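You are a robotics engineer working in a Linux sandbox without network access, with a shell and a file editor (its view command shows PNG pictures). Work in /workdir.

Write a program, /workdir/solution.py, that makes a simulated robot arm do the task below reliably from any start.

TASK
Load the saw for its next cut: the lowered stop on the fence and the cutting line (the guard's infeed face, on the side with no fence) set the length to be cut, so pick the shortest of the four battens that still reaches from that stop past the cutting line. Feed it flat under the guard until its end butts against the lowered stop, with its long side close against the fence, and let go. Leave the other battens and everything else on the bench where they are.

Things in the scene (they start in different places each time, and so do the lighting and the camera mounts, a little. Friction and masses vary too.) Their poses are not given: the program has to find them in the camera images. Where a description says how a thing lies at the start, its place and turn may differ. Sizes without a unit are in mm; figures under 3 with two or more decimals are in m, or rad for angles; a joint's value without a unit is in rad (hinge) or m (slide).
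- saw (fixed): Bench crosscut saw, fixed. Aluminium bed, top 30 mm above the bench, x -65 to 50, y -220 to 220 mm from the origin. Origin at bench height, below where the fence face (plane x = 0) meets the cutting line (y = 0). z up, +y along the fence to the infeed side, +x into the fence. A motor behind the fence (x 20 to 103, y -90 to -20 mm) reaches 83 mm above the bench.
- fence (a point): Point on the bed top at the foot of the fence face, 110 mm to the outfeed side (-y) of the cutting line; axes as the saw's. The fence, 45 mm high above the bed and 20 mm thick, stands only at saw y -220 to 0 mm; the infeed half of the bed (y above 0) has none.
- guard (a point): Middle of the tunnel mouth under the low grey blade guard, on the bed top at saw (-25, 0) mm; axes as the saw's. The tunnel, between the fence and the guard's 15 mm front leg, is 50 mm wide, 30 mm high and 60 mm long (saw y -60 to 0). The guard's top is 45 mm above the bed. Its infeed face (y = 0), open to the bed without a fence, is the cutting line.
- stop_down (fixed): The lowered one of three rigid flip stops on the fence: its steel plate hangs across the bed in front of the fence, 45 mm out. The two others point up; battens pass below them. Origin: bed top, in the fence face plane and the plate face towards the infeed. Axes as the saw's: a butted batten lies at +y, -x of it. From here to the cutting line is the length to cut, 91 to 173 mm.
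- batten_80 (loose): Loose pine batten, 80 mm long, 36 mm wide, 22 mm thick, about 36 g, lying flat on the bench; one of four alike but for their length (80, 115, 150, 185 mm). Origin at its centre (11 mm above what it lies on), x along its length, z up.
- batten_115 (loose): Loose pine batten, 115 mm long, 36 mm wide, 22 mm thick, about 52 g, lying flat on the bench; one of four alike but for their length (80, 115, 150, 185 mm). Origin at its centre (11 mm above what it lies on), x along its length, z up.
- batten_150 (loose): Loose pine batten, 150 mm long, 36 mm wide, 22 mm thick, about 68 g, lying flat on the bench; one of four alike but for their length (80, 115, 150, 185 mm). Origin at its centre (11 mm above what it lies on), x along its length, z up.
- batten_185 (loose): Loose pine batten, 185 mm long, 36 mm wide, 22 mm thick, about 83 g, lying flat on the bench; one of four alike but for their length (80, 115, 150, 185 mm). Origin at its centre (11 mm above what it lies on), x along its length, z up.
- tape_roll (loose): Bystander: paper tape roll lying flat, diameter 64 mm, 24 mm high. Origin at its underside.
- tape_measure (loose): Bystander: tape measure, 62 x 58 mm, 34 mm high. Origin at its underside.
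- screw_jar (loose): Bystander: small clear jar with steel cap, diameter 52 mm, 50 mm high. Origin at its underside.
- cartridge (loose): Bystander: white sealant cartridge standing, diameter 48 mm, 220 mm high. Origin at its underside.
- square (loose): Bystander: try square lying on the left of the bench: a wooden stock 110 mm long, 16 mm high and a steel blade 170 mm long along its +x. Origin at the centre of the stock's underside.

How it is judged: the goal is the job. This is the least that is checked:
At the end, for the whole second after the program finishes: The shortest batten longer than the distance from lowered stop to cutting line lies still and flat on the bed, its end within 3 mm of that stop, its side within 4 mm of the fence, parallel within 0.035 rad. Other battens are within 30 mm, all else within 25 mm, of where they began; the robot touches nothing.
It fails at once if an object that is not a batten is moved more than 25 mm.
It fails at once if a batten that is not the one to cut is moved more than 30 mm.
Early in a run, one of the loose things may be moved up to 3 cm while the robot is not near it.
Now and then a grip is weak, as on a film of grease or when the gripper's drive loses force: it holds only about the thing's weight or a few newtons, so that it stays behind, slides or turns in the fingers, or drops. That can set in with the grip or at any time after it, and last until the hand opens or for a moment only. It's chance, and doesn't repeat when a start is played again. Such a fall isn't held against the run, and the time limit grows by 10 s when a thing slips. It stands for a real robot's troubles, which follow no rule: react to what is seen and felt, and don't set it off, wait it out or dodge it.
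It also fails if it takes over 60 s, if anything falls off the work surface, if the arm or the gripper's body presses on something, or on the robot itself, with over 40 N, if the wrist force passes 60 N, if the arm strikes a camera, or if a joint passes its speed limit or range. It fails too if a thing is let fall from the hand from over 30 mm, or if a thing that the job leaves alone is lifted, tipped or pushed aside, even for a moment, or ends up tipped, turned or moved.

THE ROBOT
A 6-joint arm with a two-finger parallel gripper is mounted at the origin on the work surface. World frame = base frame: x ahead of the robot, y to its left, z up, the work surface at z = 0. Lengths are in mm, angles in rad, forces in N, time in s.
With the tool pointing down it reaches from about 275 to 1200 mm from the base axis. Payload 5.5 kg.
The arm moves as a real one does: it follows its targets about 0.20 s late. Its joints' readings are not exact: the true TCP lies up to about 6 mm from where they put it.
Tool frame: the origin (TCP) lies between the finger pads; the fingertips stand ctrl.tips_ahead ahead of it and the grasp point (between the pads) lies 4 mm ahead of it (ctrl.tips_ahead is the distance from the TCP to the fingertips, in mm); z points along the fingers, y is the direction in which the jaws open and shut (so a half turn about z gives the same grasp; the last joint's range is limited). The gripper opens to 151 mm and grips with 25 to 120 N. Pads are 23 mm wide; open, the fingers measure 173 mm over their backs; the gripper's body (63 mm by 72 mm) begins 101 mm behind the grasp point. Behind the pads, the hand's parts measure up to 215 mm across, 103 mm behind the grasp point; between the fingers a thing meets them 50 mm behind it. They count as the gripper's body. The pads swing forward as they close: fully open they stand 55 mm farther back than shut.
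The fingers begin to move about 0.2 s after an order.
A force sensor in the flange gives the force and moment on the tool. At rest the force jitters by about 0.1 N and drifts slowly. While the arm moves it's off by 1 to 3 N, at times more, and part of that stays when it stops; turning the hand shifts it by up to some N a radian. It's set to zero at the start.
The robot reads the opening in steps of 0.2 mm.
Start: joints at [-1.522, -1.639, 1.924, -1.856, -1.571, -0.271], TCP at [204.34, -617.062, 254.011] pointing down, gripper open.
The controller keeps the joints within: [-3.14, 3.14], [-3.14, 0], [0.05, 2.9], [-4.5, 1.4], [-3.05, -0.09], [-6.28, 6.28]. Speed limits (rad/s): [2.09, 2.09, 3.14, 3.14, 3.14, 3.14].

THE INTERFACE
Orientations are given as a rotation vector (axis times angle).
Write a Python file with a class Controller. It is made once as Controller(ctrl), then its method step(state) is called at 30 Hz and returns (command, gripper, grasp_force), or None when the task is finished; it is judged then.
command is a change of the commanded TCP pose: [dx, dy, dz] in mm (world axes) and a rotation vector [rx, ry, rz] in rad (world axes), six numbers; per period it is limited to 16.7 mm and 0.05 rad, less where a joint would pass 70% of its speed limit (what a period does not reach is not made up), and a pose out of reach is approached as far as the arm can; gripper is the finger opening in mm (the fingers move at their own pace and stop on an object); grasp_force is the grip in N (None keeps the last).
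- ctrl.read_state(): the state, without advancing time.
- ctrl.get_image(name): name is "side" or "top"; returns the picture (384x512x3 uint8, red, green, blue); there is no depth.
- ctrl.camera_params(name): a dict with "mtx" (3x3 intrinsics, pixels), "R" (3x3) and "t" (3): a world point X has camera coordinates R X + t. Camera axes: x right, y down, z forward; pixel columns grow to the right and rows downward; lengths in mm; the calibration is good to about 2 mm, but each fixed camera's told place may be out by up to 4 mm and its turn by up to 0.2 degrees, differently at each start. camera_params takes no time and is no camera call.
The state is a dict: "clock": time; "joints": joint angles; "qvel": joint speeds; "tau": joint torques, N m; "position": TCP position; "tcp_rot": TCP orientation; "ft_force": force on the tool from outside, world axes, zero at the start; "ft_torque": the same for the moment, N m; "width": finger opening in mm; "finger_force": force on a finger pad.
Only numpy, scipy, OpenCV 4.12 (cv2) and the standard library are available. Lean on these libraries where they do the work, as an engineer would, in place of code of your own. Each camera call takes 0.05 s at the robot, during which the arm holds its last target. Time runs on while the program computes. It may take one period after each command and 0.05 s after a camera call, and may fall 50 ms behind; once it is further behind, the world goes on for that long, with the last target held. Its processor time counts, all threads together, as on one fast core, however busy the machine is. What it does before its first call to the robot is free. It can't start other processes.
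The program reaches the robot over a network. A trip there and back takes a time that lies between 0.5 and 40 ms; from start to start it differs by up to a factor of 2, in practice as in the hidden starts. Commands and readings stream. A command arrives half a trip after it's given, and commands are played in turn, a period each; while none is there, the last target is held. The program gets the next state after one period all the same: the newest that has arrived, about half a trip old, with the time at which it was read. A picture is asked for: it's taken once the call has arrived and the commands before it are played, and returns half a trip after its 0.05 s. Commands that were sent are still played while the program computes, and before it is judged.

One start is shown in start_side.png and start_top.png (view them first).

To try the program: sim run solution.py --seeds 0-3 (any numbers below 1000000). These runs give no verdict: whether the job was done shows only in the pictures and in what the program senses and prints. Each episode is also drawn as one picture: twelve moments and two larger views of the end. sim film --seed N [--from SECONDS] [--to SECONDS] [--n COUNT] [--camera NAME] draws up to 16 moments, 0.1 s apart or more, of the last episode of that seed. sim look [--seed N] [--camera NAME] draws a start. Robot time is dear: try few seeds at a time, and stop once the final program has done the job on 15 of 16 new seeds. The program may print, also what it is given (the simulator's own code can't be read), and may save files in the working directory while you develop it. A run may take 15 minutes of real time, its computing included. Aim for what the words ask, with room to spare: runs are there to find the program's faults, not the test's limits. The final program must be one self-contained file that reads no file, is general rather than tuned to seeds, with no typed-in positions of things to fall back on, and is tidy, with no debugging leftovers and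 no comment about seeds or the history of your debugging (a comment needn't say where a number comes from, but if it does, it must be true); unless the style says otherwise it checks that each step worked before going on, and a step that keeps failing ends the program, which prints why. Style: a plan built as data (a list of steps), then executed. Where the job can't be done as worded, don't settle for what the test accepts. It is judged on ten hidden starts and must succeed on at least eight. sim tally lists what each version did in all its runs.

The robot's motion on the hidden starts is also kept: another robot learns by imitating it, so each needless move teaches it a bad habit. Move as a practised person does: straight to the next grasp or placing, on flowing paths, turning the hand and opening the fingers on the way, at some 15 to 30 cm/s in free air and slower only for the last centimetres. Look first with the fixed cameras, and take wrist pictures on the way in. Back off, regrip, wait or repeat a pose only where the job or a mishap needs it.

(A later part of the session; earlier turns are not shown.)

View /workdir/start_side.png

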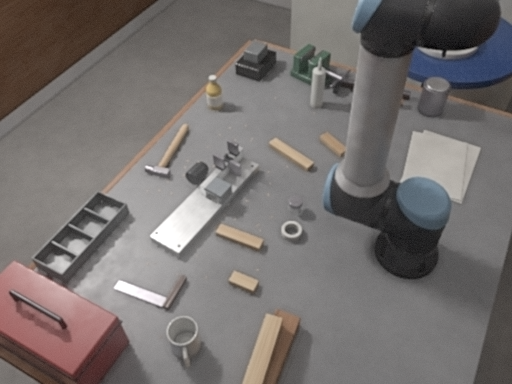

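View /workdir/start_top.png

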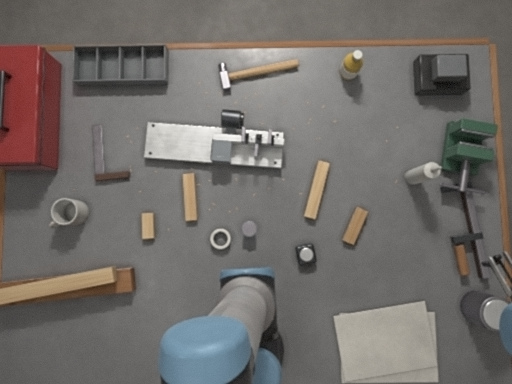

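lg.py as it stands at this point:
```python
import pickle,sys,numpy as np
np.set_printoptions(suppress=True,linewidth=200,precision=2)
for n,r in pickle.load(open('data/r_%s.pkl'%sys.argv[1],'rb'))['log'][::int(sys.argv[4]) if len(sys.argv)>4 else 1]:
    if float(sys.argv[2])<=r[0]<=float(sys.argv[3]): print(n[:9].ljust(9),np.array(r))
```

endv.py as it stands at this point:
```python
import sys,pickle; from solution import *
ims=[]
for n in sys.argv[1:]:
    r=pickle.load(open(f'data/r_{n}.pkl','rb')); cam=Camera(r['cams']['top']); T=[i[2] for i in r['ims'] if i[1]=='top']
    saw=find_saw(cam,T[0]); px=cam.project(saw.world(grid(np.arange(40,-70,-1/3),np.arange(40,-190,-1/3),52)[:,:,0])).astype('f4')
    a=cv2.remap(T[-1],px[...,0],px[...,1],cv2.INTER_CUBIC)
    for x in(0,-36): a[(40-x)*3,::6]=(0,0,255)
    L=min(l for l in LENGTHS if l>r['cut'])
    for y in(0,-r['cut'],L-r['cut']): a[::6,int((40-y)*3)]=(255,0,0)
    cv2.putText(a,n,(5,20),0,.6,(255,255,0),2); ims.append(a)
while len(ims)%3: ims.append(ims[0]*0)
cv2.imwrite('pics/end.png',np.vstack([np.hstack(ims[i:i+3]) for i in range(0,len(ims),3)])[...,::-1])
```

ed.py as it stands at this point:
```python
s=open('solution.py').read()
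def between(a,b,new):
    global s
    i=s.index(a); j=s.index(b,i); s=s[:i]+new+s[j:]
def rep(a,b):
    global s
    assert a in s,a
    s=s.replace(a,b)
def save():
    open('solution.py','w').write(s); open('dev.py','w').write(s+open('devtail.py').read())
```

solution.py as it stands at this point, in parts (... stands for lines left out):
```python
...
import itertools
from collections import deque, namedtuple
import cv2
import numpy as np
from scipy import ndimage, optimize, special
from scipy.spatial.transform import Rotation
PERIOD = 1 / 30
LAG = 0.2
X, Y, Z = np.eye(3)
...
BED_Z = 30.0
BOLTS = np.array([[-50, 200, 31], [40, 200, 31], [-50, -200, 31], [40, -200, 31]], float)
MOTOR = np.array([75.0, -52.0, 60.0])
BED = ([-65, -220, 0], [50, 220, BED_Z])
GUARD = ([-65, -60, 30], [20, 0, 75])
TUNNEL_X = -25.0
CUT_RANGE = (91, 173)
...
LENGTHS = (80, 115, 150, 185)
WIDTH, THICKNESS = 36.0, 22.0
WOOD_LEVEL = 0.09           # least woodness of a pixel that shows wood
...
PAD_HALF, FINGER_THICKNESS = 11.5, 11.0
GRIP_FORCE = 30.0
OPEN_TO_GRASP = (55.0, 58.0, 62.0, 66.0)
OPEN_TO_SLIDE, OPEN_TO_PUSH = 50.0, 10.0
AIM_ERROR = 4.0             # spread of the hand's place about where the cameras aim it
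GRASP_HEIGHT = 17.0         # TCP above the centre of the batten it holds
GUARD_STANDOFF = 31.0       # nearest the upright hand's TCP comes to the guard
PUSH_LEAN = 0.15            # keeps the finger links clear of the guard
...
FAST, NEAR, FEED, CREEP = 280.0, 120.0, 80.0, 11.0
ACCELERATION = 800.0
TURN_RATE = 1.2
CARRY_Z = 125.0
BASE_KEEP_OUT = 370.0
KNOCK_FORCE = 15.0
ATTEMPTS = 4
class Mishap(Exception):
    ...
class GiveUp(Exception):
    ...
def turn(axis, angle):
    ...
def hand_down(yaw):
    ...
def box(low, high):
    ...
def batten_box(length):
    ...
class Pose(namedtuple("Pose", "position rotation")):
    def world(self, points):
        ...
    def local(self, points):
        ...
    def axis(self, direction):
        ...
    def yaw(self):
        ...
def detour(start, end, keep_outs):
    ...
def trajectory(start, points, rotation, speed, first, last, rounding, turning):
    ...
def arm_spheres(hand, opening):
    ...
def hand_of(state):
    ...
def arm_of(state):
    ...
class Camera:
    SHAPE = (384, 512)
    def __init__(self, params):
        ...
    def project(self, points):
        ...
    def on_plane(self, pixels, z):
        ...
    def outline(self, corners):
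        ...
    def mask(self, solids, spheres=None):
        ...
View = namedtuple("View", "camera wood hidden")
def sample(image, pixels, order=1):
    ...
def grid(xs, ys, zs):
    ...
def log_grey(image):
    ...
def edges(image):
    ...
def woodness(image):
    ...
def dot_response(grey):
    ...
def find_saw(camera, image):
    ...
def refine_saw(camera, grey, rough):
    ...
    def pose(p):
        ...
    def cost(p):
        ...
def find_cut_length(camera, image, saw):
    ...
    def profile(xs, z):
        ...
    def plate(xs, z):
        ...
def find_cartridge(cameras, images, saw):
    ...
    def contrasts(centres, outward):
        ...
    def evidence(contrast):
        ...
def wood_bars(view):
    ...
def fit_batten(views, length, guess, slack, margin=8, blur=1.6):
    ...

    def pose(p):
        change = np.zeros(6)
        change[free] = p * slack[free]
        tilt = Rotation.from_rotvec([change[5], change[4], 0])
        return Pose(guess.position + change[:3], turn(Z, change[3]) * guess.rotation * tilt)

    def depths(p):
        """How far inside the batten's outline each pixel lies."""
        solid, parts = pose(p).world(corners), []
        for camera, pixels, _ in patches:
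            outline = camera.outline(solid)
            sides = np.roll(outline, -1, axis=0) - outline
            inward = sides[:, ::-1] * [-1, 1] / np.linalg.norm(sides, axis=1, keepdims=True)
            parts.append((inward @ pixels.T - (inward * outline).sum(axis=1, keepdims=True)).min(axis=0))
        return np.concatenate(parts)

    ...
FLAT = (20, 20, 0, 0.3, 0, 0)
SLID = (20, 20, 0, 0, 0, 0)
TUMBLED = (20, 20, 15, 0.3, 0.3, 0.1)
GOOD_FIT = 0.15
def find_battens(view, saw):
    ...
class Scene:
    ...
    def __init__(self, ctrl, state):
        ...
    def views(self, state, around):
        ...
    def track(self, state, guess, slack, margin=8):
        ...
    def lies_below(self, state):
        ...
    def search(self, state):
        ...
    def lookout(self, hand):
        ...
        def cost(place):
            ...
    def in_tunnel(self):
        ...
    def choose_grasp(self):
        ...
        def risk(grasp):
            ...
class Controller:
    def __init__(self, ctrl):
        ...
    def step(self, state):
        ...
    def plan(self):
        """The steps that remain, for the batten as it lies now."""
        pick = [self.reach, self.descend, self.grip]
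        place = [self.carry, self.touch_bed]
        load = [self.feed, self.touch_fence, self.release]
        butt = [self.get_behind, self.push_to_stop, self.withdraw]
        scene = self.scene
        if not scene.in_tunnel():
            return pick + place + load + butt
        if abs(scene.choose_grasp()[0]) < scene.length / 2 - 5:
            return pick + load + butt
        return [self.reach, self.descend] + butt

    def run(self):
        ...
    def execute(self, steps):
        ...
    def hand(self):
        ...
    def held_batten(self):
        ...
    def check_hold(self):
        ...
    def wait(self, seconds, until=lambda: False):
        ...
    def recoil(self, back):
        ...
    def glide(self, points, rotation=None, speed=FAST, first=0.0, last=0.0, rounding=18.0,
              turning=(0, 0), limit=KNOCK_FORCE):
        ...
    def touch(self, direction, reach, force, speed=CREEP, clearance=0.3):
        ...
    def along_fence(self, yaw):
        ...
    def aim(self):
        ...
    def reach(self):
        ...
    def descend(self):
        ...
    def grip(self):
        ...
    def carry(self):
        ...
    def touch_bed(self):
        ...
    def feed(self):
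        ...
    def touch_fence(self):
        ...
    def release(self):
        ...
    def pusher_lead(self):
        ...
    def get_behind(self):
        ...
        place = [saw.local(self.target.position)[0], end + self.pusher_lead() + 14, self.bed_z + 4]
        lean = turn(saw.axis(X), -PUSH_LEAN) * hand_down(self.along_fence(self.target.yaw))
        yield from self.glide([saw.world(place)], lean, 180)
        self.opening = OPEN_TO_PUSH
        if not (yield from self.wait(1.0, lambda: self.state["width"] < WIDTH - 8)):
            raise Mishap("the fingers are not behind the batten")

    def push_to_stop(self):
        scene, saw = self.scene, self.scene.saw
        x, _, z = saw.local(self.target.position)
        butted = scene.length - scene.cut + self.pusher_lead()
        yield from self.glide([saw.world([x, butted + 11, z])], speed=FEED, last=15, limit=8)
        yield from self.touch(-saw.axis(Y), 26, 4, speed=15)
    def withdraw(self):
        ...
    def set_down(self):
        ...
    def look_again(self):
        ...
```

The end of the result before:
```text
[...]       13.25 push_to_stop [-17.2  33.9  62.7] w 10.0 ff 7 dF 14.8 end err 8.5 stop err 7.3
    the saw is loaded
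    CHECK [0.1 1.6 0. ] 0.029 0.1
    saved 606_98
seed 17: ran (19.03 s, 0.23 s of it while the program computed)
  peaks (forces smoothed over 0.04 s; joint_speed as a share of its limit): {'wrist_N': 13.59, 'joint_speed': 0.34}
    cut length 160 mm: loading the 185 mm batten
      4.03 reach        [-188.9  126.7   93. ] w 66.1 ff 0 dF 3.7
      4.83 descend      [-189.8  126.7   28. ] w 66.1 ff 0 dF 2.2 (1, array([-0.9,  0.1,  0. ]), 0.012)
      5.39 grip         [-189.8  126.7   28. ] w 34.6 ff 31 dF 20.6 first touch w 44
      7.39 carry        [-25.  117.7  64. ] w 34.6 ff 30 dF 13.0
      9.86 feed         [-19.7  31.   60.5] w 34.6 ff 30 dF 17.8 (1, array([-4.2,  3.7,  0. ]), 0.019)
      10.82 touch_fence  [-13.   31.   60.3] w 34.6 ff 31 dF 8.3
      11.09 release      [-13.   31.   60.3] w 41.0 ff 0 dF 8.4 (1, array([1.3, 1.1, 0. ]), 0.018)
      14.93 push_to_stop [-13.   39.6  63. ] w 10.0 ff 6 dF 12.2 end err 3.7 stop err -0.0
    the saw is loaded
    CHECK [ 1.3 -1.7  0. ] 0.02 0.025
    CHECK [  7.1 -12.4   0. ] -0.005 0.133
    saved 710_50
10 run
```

```bash
cd /workdir; python3 lg.py 676_171 8.4 12.3 2; python3 lg.py 676_171 15.1 15.7; cat > crop.py <<'E'
import sys,pickle; from solution import *
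rows=[]
for a in sys.argv[1:]:
    n,step=a.split(':'); r=pickle.load(open(f'data/r_{n}.pkl','rb'))
    _,c,im,st=[i for i in r['ims'] if i[0]==step][-1 if step=='check' else 0]; cam=Camera(r['cams'][c]); u,v=cam.project(st['position']).astype(int)
    w=cv2.applyColorMap(np.clip(woodness(im)*800+30,0,255).astype('u1'),cv2.COLORMAP_TURBO)[...,::-1].copy(); m=cam.mask([],arm_of(st)); w[m]=w[m]//2
    rows.append(np.vstack([cv2.resize(x[v-40:v+40,u-40:u+40],None,fx=6,fy=6,interpolation=2) for x in(im,w)]))
cv2.imwrite('pics/c.png',np.hstack(rows)[...,::-1])
E
python3 crop.py 676_171:feed 650_-49:feed 673_124:feed 678_-27:release; python3 endv.py 678_-27 710_14 606_98 710_50 673_124 663_51; python3 lg.py 678_-27 11 13.2 3
```

View /workdir/pics/c.png

View /workdir/pics/end.png

```text
grip      [  8.42 515.51 129.12  28.   515.44 129.13  28.45  -0.52   1.17  -0.18   0.03  -0.02   0.01  44.95   0.  ]
grip      [  8.48 515.51 129.12  28.   515.49 129.14  28.24  -1.33   1.38   1.67   0.02   0.31   0.01  36.95   0.6 ]
grip      [  8.55 515.51 129.12  28.   515.85 129.11  28.41  -0.24   1.17   7.12   0.03   0.03   0.03  34.58  29.86]
grip      [  8.62 515.51 129.12  28.   515.98 129.09  28.48  -2.9    0.98   9.24   0.14   0.78   0.01  34.58  31.07]
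carry     [  8.68 515.51 129.12  28.7  515.95 129.13  28.44  -3.38   1.23  10.23   0.14   0.97   0.02  34.58  31.16]
carry     [  8.75 515.51 129.12  31.87 515.97 129.11  28.5   -0.19   1.33   3.24   0.11  -0.24   0.03  34.58  30.43]
carry     [  8.82 515.51 129.12  38.71 515.5  129.12  28.81  -0.8    1.65  -1.61   0.02   0.01   0.02  34.58  30.3 ]
carry     [  8.88 515.51 129.12  48.97 515.24 129.14  30.78  -0.12   1.53  -2.04   0.02  -0.01   0.03  34.58  30.3 ]
carry     [  8.95 515.51 129.12  62.67 515.18 129.13  35.17  -0.04   1.13  -2.26   0.02  -0.     0.01  34.58  30.31]
carry     [  9.02 515.53 129.14  78.69 515.16 129.12  42.37  -0.32   0.86  -2.18   0.01  -0.01   0.01  34.58  30.31]
carry     [  9.08 515.71 129.34  93.32 515.33 129.14  52.59  -0.99   1.58  -1.38   0.02  -0.01   0.02  34.58  30.31]
carry     [  9.15 516.61 130.32 106.16 515.66 129.19  65.03  -0.68   1.21  -1.02   0.01  -0.     0.03  34.58  30.31]
carry     [  9.22 519.53 133.49 116.42 516.13 129.35  78.29  -1.07   0.65  -1.39  -0.02   0.01   0.01  34.58  30.31]
carry     [  9.28 525.54 140.   122.31 517.08 130.19  91.2   -1.34   1.64   0.29  -0.1    0.06   0.03  34.58  30.57]
carry     [  9.35 534.49 149.71 124.51 519.22 132.4  102.54  -1.4    0.88   0.26  -0.14   0.14   0.02  35.49  12.04]
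carry     [  9.42 545.89 162.08 124.96 523.25 136.73 111.29  -2.16   0.03  -0.45  -0.17   0.18   0.03  35.67   7.19]
carry     [  9.48 558.3  175.55 125.   529.51 143.49 117.18  -2.58   0.88  -0.32  -0.18   0.19   0.03  34.22  36.49]
carry     [  9.55 570.72 189.02 125.   538.03 152.58 120.91  -2.66   1.14  -0.31  -0.13   0.13   0.03  34.22  36.5 ]
carry     [  9.62 583.13 202.49 125.   548.16 163.43 123.04  -1.31   0.19   0.16  -0.07   0.08   0.02  34.22  36.5 ]
carry     [  9.68 595.54 215.96 125.   559.32 175.36 124.26  -2.03   0.68   0.23  -0.02   0.04   0.03  34.22  36.5 ]
carry     [  9.75 607.33 228.75 125.   571.03 188.02 124.91  -0.42   0.74  -0.01  -0.     0.01   0.02  34.22  36.5 ]
carry     [  9.82 617.96 240.28 124.92 582.99 200.95 125.28  -0.8    1.01  -0.6    0.04  -0.03   0.03  34.22  36.5 ]
carry     [  9.88 627.42 250.54 124.39 594.74 213.73 125.42  -0.18   1.34  -0.42   0.07  -0.06   0.03  34.22  36.5 ]
carry     [  9.95 635.56 259.38 122.19 605.89 225.9  125.38  -0.11   1.73   0.34   0.1   -0.09   0.03  34.22  36.5 ]
carry     [ 10.02 641.46 265.78 116.17 616.21 237.2  124.9   -0.61   1.61   0.11   0.13  -0.11   0.03  34.22  36.5 ]
carry     [ 10.08 644.28 268.83 105.97 625.39 247.26 123.21  -0.73   1.94   0.54   0.18  -0.15   0.03  34.22  36.51]
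carry     [ 10.15 645.07 269.69  95.93 632.89 255.4  119.29   0.32   2.21   0.4    0.22  -0.2    0.02  34.22  36.51]
carry     [ 10.22 645.27 269.91  87.53 638.1  261.26 112.75  -0.05   1.99  -0.38   0.19  -0.17   0.03  34.22  36.51]
carry     [ 10.28 645.33 269.98  80.83 641.25 265.01 104.75   0.04   2.22   0.82   0.16  -0.13   0.02  34.22  36.51]
carry     [ 10.35 645.35 270.    75.86 643.07 267.26  96.63  -0.06   1.85  -0.84   0.11  -0.09   0.03  34.22  36.51]
carry     [ 10.42 645.36 270.    73.05 644.05 268.49  89.27  -0.45   2.61  -1.31   0.07  -0.06   0.02  34.22  36.51]
carry     [ 10.48 645.36 270.    71.15 644.51 269.18  83.03  -1.09   1.34  -2.11   0.06  -0.03   0.03  34.22  36.51]
carry     [ 10.55 645.36 270.    69.25 644.81 269.53  78.37  -1.1    1.71  -1.44   0.05  -0.02   0.03  34.22  36.51]
carry     [ 10.62 645.36 270.    67.35 644.98 269.75  74.87  -0.44   1.38  -0.42   0.04  -0.03   0.02  34.22  36.51]
carry     [ 10.68 645.36 270.    65.45 645.1  269.85  72.11  -1.     1.68  -0.38   0.04  -0.02   0.03  34.22  36.51]
carry     [ 10.75 645.36 270.    64.   645.18 269.91  69.76  -0.45   1.65  -0.91   0.03  -0.03   0.01  34.22  36.51]
touch_bed [ 10.82 645.36 270.    63.27 645.23 269.94  67.7   -1.32   0.97   0.8    0.04   0.03   0.03  34.22  36.77]
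touch_bed [ 10.88 645.33 269.99  70.04 645.5  270.01  66.26  -1.38   0.07   5.6    0.08   0.14   0.06  34.22  37.28]
feed      [ 11.02 645.41 269.59  68.39 645.62 270.11  66.66  -0.6    2.67   2.15   0.39  -0.08   0.02  34.22  36.83]
feed      [ 11.08 646.06 266.4   68.39 645.49 269.93  67.29  -1.12   1.02  -0.7    0.08  -0.02   0.03  34.22  36.59]
feed      [ 11.15 647.08 261.41  68.39 645.48 269.33  67.71  -1.16   2.62  -0.87   0.14   0.01   0.03  34.22  36.57]
feed      [ 11.22 648.03 256.76  68.39 645.78 267.48  67.97  -1.1    2.61  -1.16   0.13   0.01   0.03  34.22  36.57]
feed      [ 11.28 648.67 253.6   68.39 646.41 264.43  68.12  -0.79   2.24  -0.05   0.08  -0.     0.04  34.22  36.57]
feed      [ 11.35 648.93 251.82  68.39 647.12 260.93  68.2   -0.76   1.16  -1.06   0.01  -0.02   0.03  34.22  36.57]
feed      [ 11.42 649.03 250.23  68.39 647.78 257.66  68.24  -1.1    1.58  -0.87  -0.02  -0.02   0.04  34.22  36.57]
feed      [ 11.48 649.14 248.63  68.39 648.25 254.94  68.28  -0.7    1.01  -1.35  -0.01  -0.02   0.02  34.22  36.57]
feed      [ 11.55 649.25 247.04  68.39 648.58 252.7   68.28  -0.94   1.06  -1.13   0.    -0.02   0.03  34.22  36.57]
feed      [ 11.62 649.35 245.44  68.39 648.84 250.75  68.3   -0.44   1.51  -0.79   0.01  -0.02   0.03  34.22  36.57]
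feed      [ 11.68 649.46 243.84  68.39 648.99 248.96  68.29  -1.05   1.4   -0.39   0.02  -0.02   0.02  34.22  36.57]
feed      [ 11.75 649.57 242.25  68.39 649.13 247.27  68.3   -0.96   1.62  -0.52   0.02  -0.01   0.03  34.22  36.57]
feed      [ 11.82 649.67 240.65  68.39 649.26 245.6   68.32  -1.11   1.24  -0.71   0.02  -0.01   0.03  34.22  36.57]
feed      [ 11.88 650.02 237.37  68.39 649.34 244.33  68.31  -1.62  13.99  -1.67   4.82   0.23   0.08  34.22  36.47]
feed      [ 11.95 649.08 247.31  68.09 649.27 243.92  68.26  -1.95  27.1   -2.53  10.2    0.37   0.06  34.22  36.38]
feed      [ 12.02 649.08 247.31  68.09 649.21 244.4   68.28  -1.25  12.71  -0.87   4.49   0.23   0.04  34.22  36.59]
feed      [ 12.08 649.08 247.31  68.09 649.25 244.88  68.2   -0.9    1.36  -1.06   0.01  -0.03   0.03  34.22  36.58]
feed      [ 12.15 649.08 247.31  68.09 649.16 245.64  68.12  -1.47   1.23  -0.72   0.04  -0.02   0.03  34.22  36.58]
feed      [ 12.22 649.08 247.31  68.09 649.1  246.36  68.05  -1.17   1.82  -0.63   0.05  -0.01   0.02  34.22  36.58]
feed      [ 12.28 649.08 247.31  68.09 649.02 246.8   68.    -1.2    1.53  -0.35   0.04  -0.02   0.02  34.22  36.58]
grip      [ 15.12 645.46 244.34  58.   645.74 244.37  58.4   -0.99   1.2    4.26  -0.01   0.12   0.04  34.58  30.12]
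grip      [ 15.15 645.46 244.34  58.   645.79 244.4   58.45  -1.28   1.25   5.31  -0.02   0.32   0.04  34.58  30.98]
grip      [ 15.18 645.46 244.34  58.   645.81 244.4   58.45  -2.02   0.92   6.35  -0.05   0.48   0.02  34.58  31.14]
grip      [ 15.22 645.46 244.34  58.   645.81 244.4   58.45  -2.63   1.55   6.85  -0.06   0.56   0.03  34.58  31.17]
feed      [ 15.32 645.72 243.16  58.04 645.81 244.39  58.44  -2.45   1.04   7.06  -0.08   0.67   0.02  34.58  31.22]
feed      [ 15.36 646.16 241.19  58.11 645.83 244.38  58.45  -2.65   1.43   7.07   0.04   0.68   0.02  34.58  31.22]
feed      [ 15.39 646.7  238.7   58.2  645.86 244.31  58.45  -1.95   2.92   5.49   0.51   0.26   0.02  34.58  31.09]
feed      [ 15.43 647.25 236.2   58.29 645.92 243.99  58.44  -1.34   2.94   5.25   0.53   0.16   0.02  34.58  31.02]
feed      [ 15.46 647.8  233.71  58.37 646.07 243.31  58.43  -1.18   2.91   4.47   0.5    0.14   0.02  34.58  31.  ]
feed      [ 15.49 647.35 238.79  56.99 646.29 242.25  58.46  -1.12   3.     3.96   0.45   0.12   0.02  34.58  30.96]
feed      [ 15.53 646.89 243.87  55.6  646.55 240.94  58.43  -1.76   1.8    4.86   0.24   0.12   0.03  34.58  30.93]
feed      [ 15.56 646.89 243.87  55.6  646.87 240.01  58.4   -1.24   1.46   8.18   0.28   0.35   0.03  34.58  31.37]
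feed      [ 15.59 646.89 243.87  55.6  647.22 239.98  58.31  -4.74   0.04  16.07  -0.59   1.43   0.05  34.58  32.34]
feed      [ 15.62 646.89 243.87  55.6  647.63 240.34  58.27  -3.55  -1.63  20.28  -1.29   1.26   0.06  34.58  32.74]
feed      [ 15.66 646.89 243.87  55.6  648.03 240.82  58.23  -3.18  -2.65  22.54  -1.59   1.14   0.06  34.58  33.04]
feed      [ 15.69 646.89 243.87  55.6  648.38 241.4   58.22  -2.57  -3.51  24.28  -1.77   1.11   0.05  34.58  33.29]
push_to_s [ 11.07 653.45  86.78  63.06 653.41  86.89  63.06  -0.6   -0.79  -0.57   0.5    0.02  -0.01  22.39   0.  ]
push_to_s [ 11.17 653.83  80.88  63.06 653.45  86.73  63.08  -0.79  -0.55  -0.09   0.57   0.01  -0.01  10.19   0.  ]
push_to_s [ 11.27 654.34  73.15  63.06 653.58  84.51  63.08  -0.86  -0.17  -0.13   0.6    0.03  -0.    10.01   0.  ]
push_to_s [ 11.37 654.84  65.43  63.06 653.92  79.41  63.07  -0.33  -0.74  -0.09   0.55   0.03  -0.    10.01   0.  ]
push_to_s [ 11.47 655.35  57.7   63.06 654.4   72.81  63.08  -0.25  -0.84   0.41   0.52   0.02   0.    10.01   0.  ]
push_to_s [ 11.57 655.85  49.97  63.06 654.89  65.49  63.06  -1.09  -0.93  -0.43   0.54   0.03  -0.01  10.01   0.01]
push_to_s [ 11.67 656.36  42.24  63.06 655.37  57.91  63.06  -1.44  -0.4   -0.77   0.55   0.03  -0.01  10.01   0.06]
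push_to_s [ 11.77 656.86  34.51  63.06 655.88  50.26  63.08  -0.38  -0.42  -0.27   0.54   0.03  -0.01  10.01   0.05]
push_to_s [ 11.87 657.37  26.78  63.06 656.37  42.57  63.06  -0.81  -1.02   0.86   0.54   0.03  -0.    10.01   0.06]
push_to_s [ 11.97 657.75  20.97  63.06 656.87  34.88  63.06  -0.44  -0.99   0.12   0.52   0.03  -0.    10.01   0.06]
push_to_s [ 12.07 657.9   18.67  63.06 657.33  27.86  63.08  -0.78  -1.16  -0.44   0.48   0.04  -0.    10.01   0.05]
push_to_s [ 12.17 657.99  17.18  63.06 657.64  22.91  63.05  -0.59  -0.71  -0.64   0.48   0.04  -0.01  10.01   0.06]
push_to_s [ 12.27 658.09  15.68  63.06 657.83  19.8   63.07  -0.51  -0.76  -0.13   0.52   0.04  -0.    10.01   0.06]
push_to_s [ 12.37 658.19  14.18  63.06 657.96  17.64  63.07  -0.22  -0.5    0.57   0.55   0.04  -0.01  10.01   0.06]
push_to_s [ 12.47 658.29  12.69  63.06 658.1   15.88  63.08  -1.03  -0.21   0.08   0.55   0.04   0.    10.01   0.07]
push_to_s [ 12.57 658.38  11.19  63.06 658.15  14.29  63.05  -0.45  -0.58   0.51   0.55   0.05  -0.01  10.01   0.07]
push_to_s [ 12.67 658.48   9.69  63.06 658.29  12.76  63.07  -0.51  -0.49   0.14   0.55   0.05   0.    10.01   0.07]
push_to_s [ 12.77 658.58   8.2   63.06 658.35  11.24  63.05  -0.58  -0.89  -0.18   0.55   0.06  -0.01  10.01   0.07]
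push_to_s [ 12.87 658.68   6.7   63.06 658.44   9.74  63.03  -0.45  -0.82  -0.06   0.55   0.07  -0.02  10.01   0.08]
push_to_s [ 12.97 658.78   5.2   63.06 658.55   8.23  63.06  -0.58  -0.76   0.13   0.56   0.07  -0.02  10.01   0.08]
push_to_s [ 13.07 658.87   3.7   63.06 658.63   6.77  63.02  -1.2    1.25   0.61   1.2    0.27  -0.07  10.01   1.02]
push_to_s [ 13.17 658.62   6.71  63.02 658.66   6.02  62.98  -3.41  10.74   5.68   4.84   1.23  -0.34  10.01   6.25]
```

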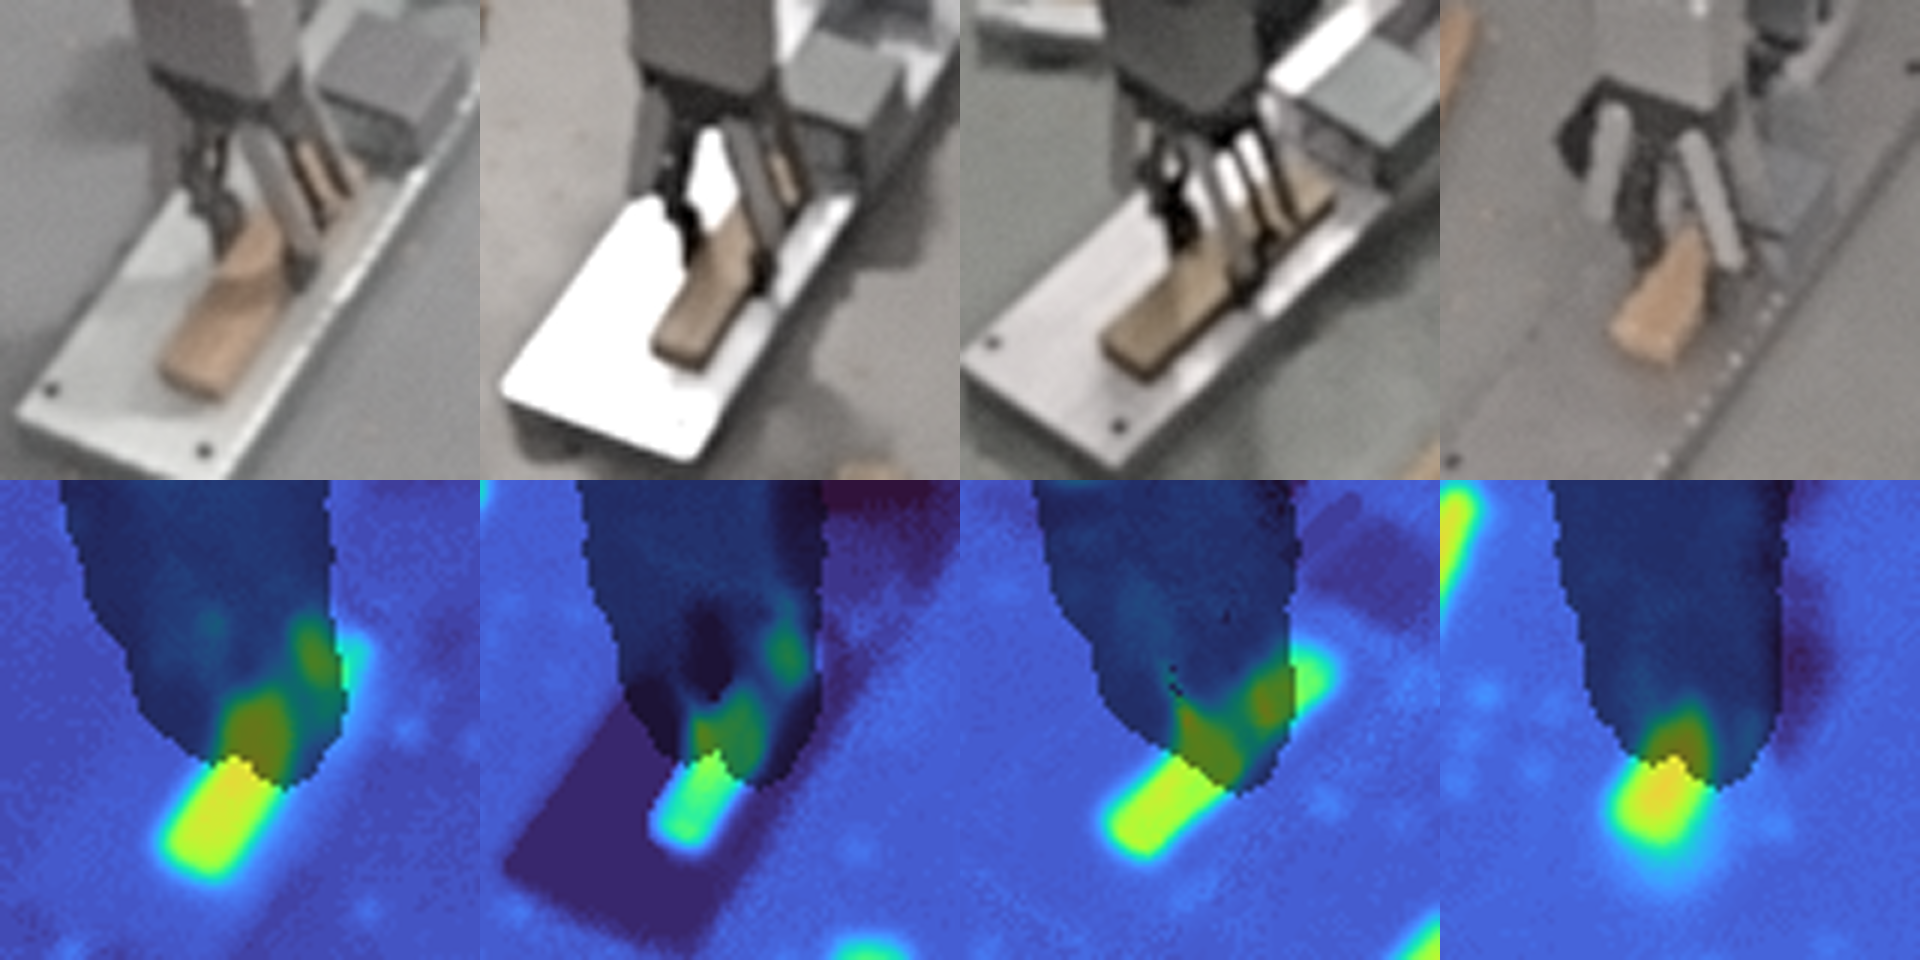

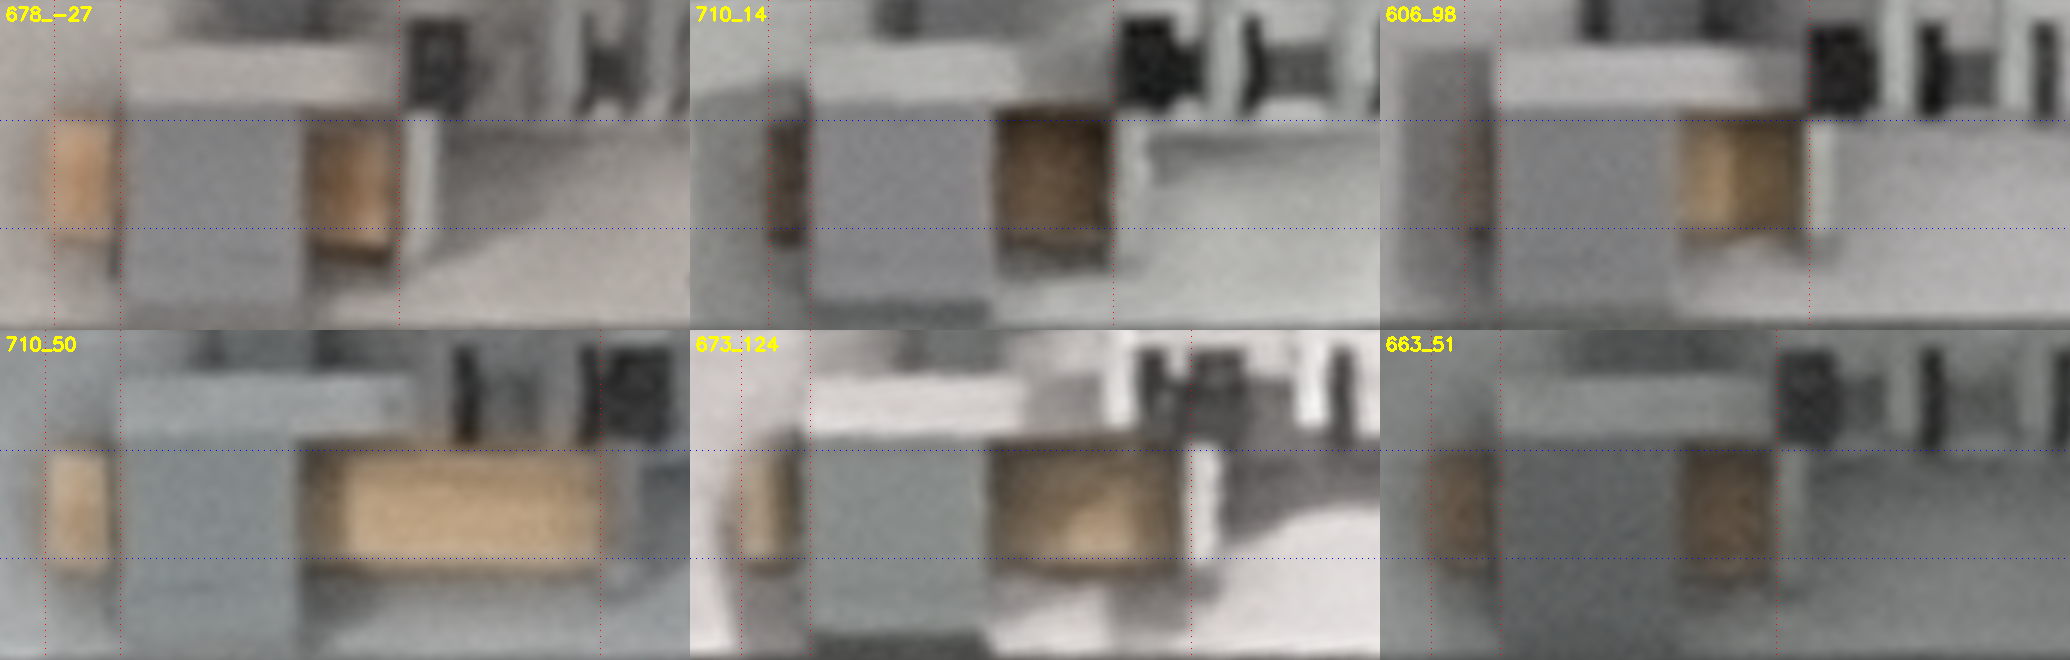

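```bash
cd /workdir; python3 - <<'E'
from ed import *
between('    def depths(p):','FLAT = (','''    def depths(solid):
        """How far inside a solid's outline each pixel lies."""
        parts = []
        for camera, pixels, _ in patches:
            outline = camera.outline(solid)
            sides = np.roll(outline, -1, axis=0) - outline
            inward = sides[:, ::-1] * [-1, 1] / np.linalg.norm(sides, axis=1, keepdims=True)
            parts.append((inward @ pixels.T - (inward * outline).sum(axis=1, keepdims=True)).min(axis=0))
        return np.concatenate(parts)

    def residuals(p):
        solid = pose(p[1:]).world(corners)
        whole, top = (special.ndtr(depths(part) / blur) for part in (solid, solid[upper]))
        shade = special.expit(p[0] - 1)     # the side faces show less colour than the top
        return np.r_[shade * top + (1 - shade) * whole - seen, 0.3 * p]

    upper = np.argsort(guess.world(corners * [1e-3, 1, 1])[:, 2])[4:]
    seen = np.concatenate([values for *_, values in patches])
    fit = optimize.least_squares(residuals, np.zeros(1 + free.sum()), ftol=1e-3, max_nfev=30)
    found = pose(fit.x[1:])
    close = depths(found.world(corners)) > -4
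    return found, (1 + (fit.fun[:len(seen)][close] ** 2).sum()) / (1 + (seen[close] ** 2).sum())


''')
open('/workdir/old.py','w').write(open('solution.py').read())
save()
E
cat > t3.py <<'E'
import glob,pickle,time,numpy as np,old,solution
np.set_printoptions(suppress=True,linewidth=200,precision=2)
class C:
    def __init__(s,r): s.r=r;s.step='start'
    def camera_params(s,n): return s.r['cams'][n]
    def get_image(s,n): return ([i[2] for i in s.r['ims'] if i[0]==s.step and i[1]==n]+[np.zeros((384,512,3),'u1')])[0]
A=[]
for f in sorted(glob.glob('data/r_*')):
    r=pickle.load(open(f,'rb')); row=[]
    L=lambda n:np.array([l[1] for l in r['log'] if l[0]==n])
    if not len(L('touch_bed')): continue
    for M in(old,solution):
        c=C(r); sc=M.Scene(c,r['ims'][0][3]); c.step='feed'; st=[i[3] for i in r['ims'] if i[0]=='feed'][0]; h=M.hand_of(st)
        g=M.Pose(sc.saw.world([-25,sc.length/2+25,41]),M.turn(M.Z,h.yaw)); v=sc.views(st,g); t=time.time(); p,m=M.fit_batten(v,sc.length,g,M.SLID); t=time.time()-t
        d=sc.saw.local(p.position)-sc.saw.local(h.position); P=L('push_to_stop')
        if len(P):
            tx=-18.6-sc.saw.local(P[0,1:4])[0]; y0=sc.saw.local(P[P[:,14]>0.003][0,4:7])[1]; y1=sc.saw.local(P[-1,4:7])[1]
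            ty=sc.length/2-sc.cut+y0+1-y1-31
            dF=P[-1,7:13]-P[-12,7:13]; F=sc.saw.rotation.inv().apply(dF[:3]); lev=(dF[5]*1000-F[0]*60)/F[1]
        else: tx=ty=lev=0
        row+=[d[0]-tx,d[1]-ty,m,t]
    print(f[7:-4].ljust(8),np.array(row),round(lev,1),round(tx,1))
    if len(P):A.append(row)
print(np.mean(A,0),np.std(A,0))
E
python3 t3.py; python3 lg.py 678_-27 9.3 10.4 1
```

```text
532_46   [-0.81 -3.86  0.02  0.01 -1.06 -3.44  0.02  0.01] -4.4 3.4
542_145  [0.58 0.19 0.02 0.01 0.34 0.85 0.02 0.02] -2.6 -5.9
570_-36  [-1.4  -5.58  0.03  0.01 -1.48 -5.32  0.03  0.03] -1.8 -2.9
579_108  [-0.18  0.9   0.02  0.01 -0.47  1.33  0.02  0.01] -3.5 -5.1
583_-95  [ 1.07 -1.18  0.04  0.01  0.27  1.07  0.04  0.01] -3.5 -5.8
606_98   [-0.28 -2.33  0.02  0.01 -0.98 -1.14  0.02  0.01] -8.5 -1.5
615_18   [ 0.72 -1.08  0.04  0.01 -0.49  0.94  0.04  0.01] -4.1 -4.0
624_32   [-3.17  0.2   0.03  0.01 -3.32  0.26  0.03  0.02] -2.8 -3.3
645_-22  [-0.77 -5.14  0.04  0.01 -1.01 -4.61  0.04  0.02] -3.7 -2.8
650_-49  [ -3.95 -14.93   0.22   0.01  -9.79   1.     0.09   0.01] 0 0
663_51   [ 1.17 -2.08  0.05  0.01 -1.68  2.51  0.03  0.01] -11.3 -3.5
673_124  [ 2.02 -2.4   0.11  0.01 -4.63  4.2   0.03  0.02] -5.1 -6.0
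676_171  [-2.67 -2.4   0.05  0.01 -5.08  1.46  0.02  0.01] 0 0
678_-27  [-0.9   3.01  0.04  0.01 -2.5   6.82  0.04  0.01] -22.2 -1.3
701_-5   [-2.05 -1.49  0.05  0.01 -3.23 -0.11  0.04  0.01] -2.3 -6.3
709_65   [-1.68  0.43  0.03  0.01 -2.59  1.31  0.03  0.01] 0.9 -3.3
710_14   [-0.5  -1.88  0.03  0.01 -1.66 -0.17  0.03  0.01] -2.1 -2.3
710_50   [ 1.29 -3.05  0.02  0.01  0.7  -2.33  0.02  0.01] -4.9 -5.8
[-0.31 -1.58  0.04  0.01 -1.49  0.13  0.03  0.01] [1.35 2.17 0.02 0.   1.42 3.01 0.01 0.  ]
touch_fen [  9.3  659.86   2.61  60.56 657.58   2.55  60.54  -0.79  -1.01  -0.63   0.02  -0.02   0.01  34.58  30.19]
touch_fen [  9.33 660.23   2.63  60.56 657.96   2.54  60.56  -1.18  -0.35  -0.81   0.02  -0.01   0.    34.58  30.19]
touch_fen [  9.37 660.59   2.66  60.56 658.3    2.54  60.54  -0.48  -0.61  -0.95   0.02  -0.01   0.01  34.58  30.19]
touch_fen [  9.4  660.96   2.68  60.56 658.67   2.53  60.55  -0.53  -0.91  -0.88   0.02  -0.01   0.01  34.58  30.19]
touch_fen [  9.43 661.32   2.7   60.56 659.05   2.53  60.55  -0.91  -0.99  -0.8    0.02  -0.01   0.    34.58  30.19]
touch_fen [  9.47 661.69   2.73  60.56 659.4    2.55  60.55  -2.54  -0.62  -0.23   0.15   0.89  -0.08  34.58  30.34]
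touch_fen [  9.5  662.06   2.75  60.56 659.55   2.61  60.43  -5.43  -1.6    0.16  -0.13   1.81  -0.18  34.58  30.56]
touch_fen [  9.53 657.3    2.46  60.43 659.63   2.61  60.26  -7.08  -1.68   1.05  -0.2    2.55  -0.25  34.58  30.76]
touch_fen [  9.57 658.95   2.57  60.43 659.69   2.68  60.13  -7.83  -1.94   1.2   -0.26   3.01  -0.3   34.58  30.9 ]
release   [  9.6  658.95   2.57  60.43 659.59   2.59  60.06  -5.58  -1.95   0.46  -0.34   1.93  -0.2   34.58  30.66]
release   [  9.7  658.95   2.57  60.43 659.31   2.57  60.24  -1.11  -0.87  -0.51   0.02   0.25  -0.03  34.58  30.29]
release   [  9.73 658.95   2.57  60.43 659.26   2.59  60.3   -0.83  -1.04  -0.36   0.03   0.04   0.    34.58  30.29]
release   [  9.77 658.95   2.57  60.43 659.24   2.56  60.39  -0.76  -1.01  -0.33   0.02  -0.03  -0.    34.58  30.29]
release   [  9.8  658.95   2.57  60.43 659.16   2.57  60.39  -0.57  -1.05  -0.27   0.03  -0.01  -0.    36.22   4.12]
release   [  9.83 658.95   2.57  60.43 659.13   2.55  60.42  -1.12  -1.05   0.04   0.02  -0.01   0.01  40.95   0.  ]
get_behin [  9.87 658.92   3.    60.45 659.08   2.54  60.46  -0.46  -1.24   0.19   0.03  -0.01  -0.01  46.23   0.  ]
get_behin [  9.9  658.84   4.24  60.49 659.05   2.55  60.46  -0.4   -1.03   0.44   0.02  -0.02   0.    49.5    0.  ]
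get_behin [  9.93 658.7    6.33  60.55 659.02   2.63  60.45  -0.39  -1.15  -0.15  -0.    -0.03  -0.01  49.87   0.  ]
get_behin [  9.97 658.51   9.25  60.64 659.01   2.82  60.47  -0.75  -0.93  -0.51  -0.07  -0.01   0.    50.05   0.  ]
get_behin [ 10.   658.27  13.01  60.76 658.97   3.24  60.48  -0.54  -1.49  -0.34  -0.11  -0.02   0.01  50.05   0.  ]
get_behin [ 10.03 657.97  17.61  60.9  658.9    4.04  60.51  -0.07  -2.07  -0.72  -0.14  -0.03  -0.    50.05   0.  ]
get_behin [ 10.07 657.61  23.03  61.07 658.81   5.33  60.54  -0.64  -2.37  -0.32  -0.17  -0.01  -0.01  50.05   0.  ]
get_behin [ 10.1  657.23  28.84  61.25 658.73   7.19  60.62  -0.75  -2.74  -0.06  -0.21  -0.03  -0.    50.05   0.  ]
get_behin [ 10.13 656.85  34.65  61.43 658.55   9.66  60.67  -0.27  -2.8   -0.06  -0.23  -0.02  -0.01  50.05   0.  ]
get_behin [ 10.17 656.47  40.46  61.61 658.38  12.78  60.75  -0.86  -2.47   0.5   -0.19  -0.03  -0.01  50.05   0.  ]
get_behin [ 10.2  656.09  46.27  61.79 658.18  16.47  60.87  -0.56  -2.45   0.03  -0.15  -0.03   0.    50.05   0.  ]
get_behin [ 10.23 655.72  51.91  61.96 657.9   20.68  60.96  -0.44  -1.98  -0.31  -0.09  -0.03  -0.    50.05   0.  ]
get_behin [ 10.27 655.38  57.13  62.13 657.61  25.31  61.06  -0.25  -2.02  -0.56  -0.02  -0.02   0.    50.05   0.  ]
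get_behin [ 10.3  655.07  61.93  62.28 657.3   30.18  61.18   0.35  -2.17  -0.75   0.06  -0.01  -0.    50.05   0.  ]
get_behin [ 10.33 654.78  66.31  62.41 656.95  35.28  61.3    0.02  -1.52  -0.85   0.18  -0.01  -0.01  50.05   0.  ]
get_behin [ 10.37 654.52  70.28  62.53 656.58  40.45  61.41  -0.03  -0.73  -0.36   0.26   0.    -0.01  50.05   0.  ]
get_behin [ 10.4  654.29  73.83  62.65 656.22  45.53  61.53   0.12  -0.22  -0.69   0.34   0.     0.01  50.05   0.  ]
```

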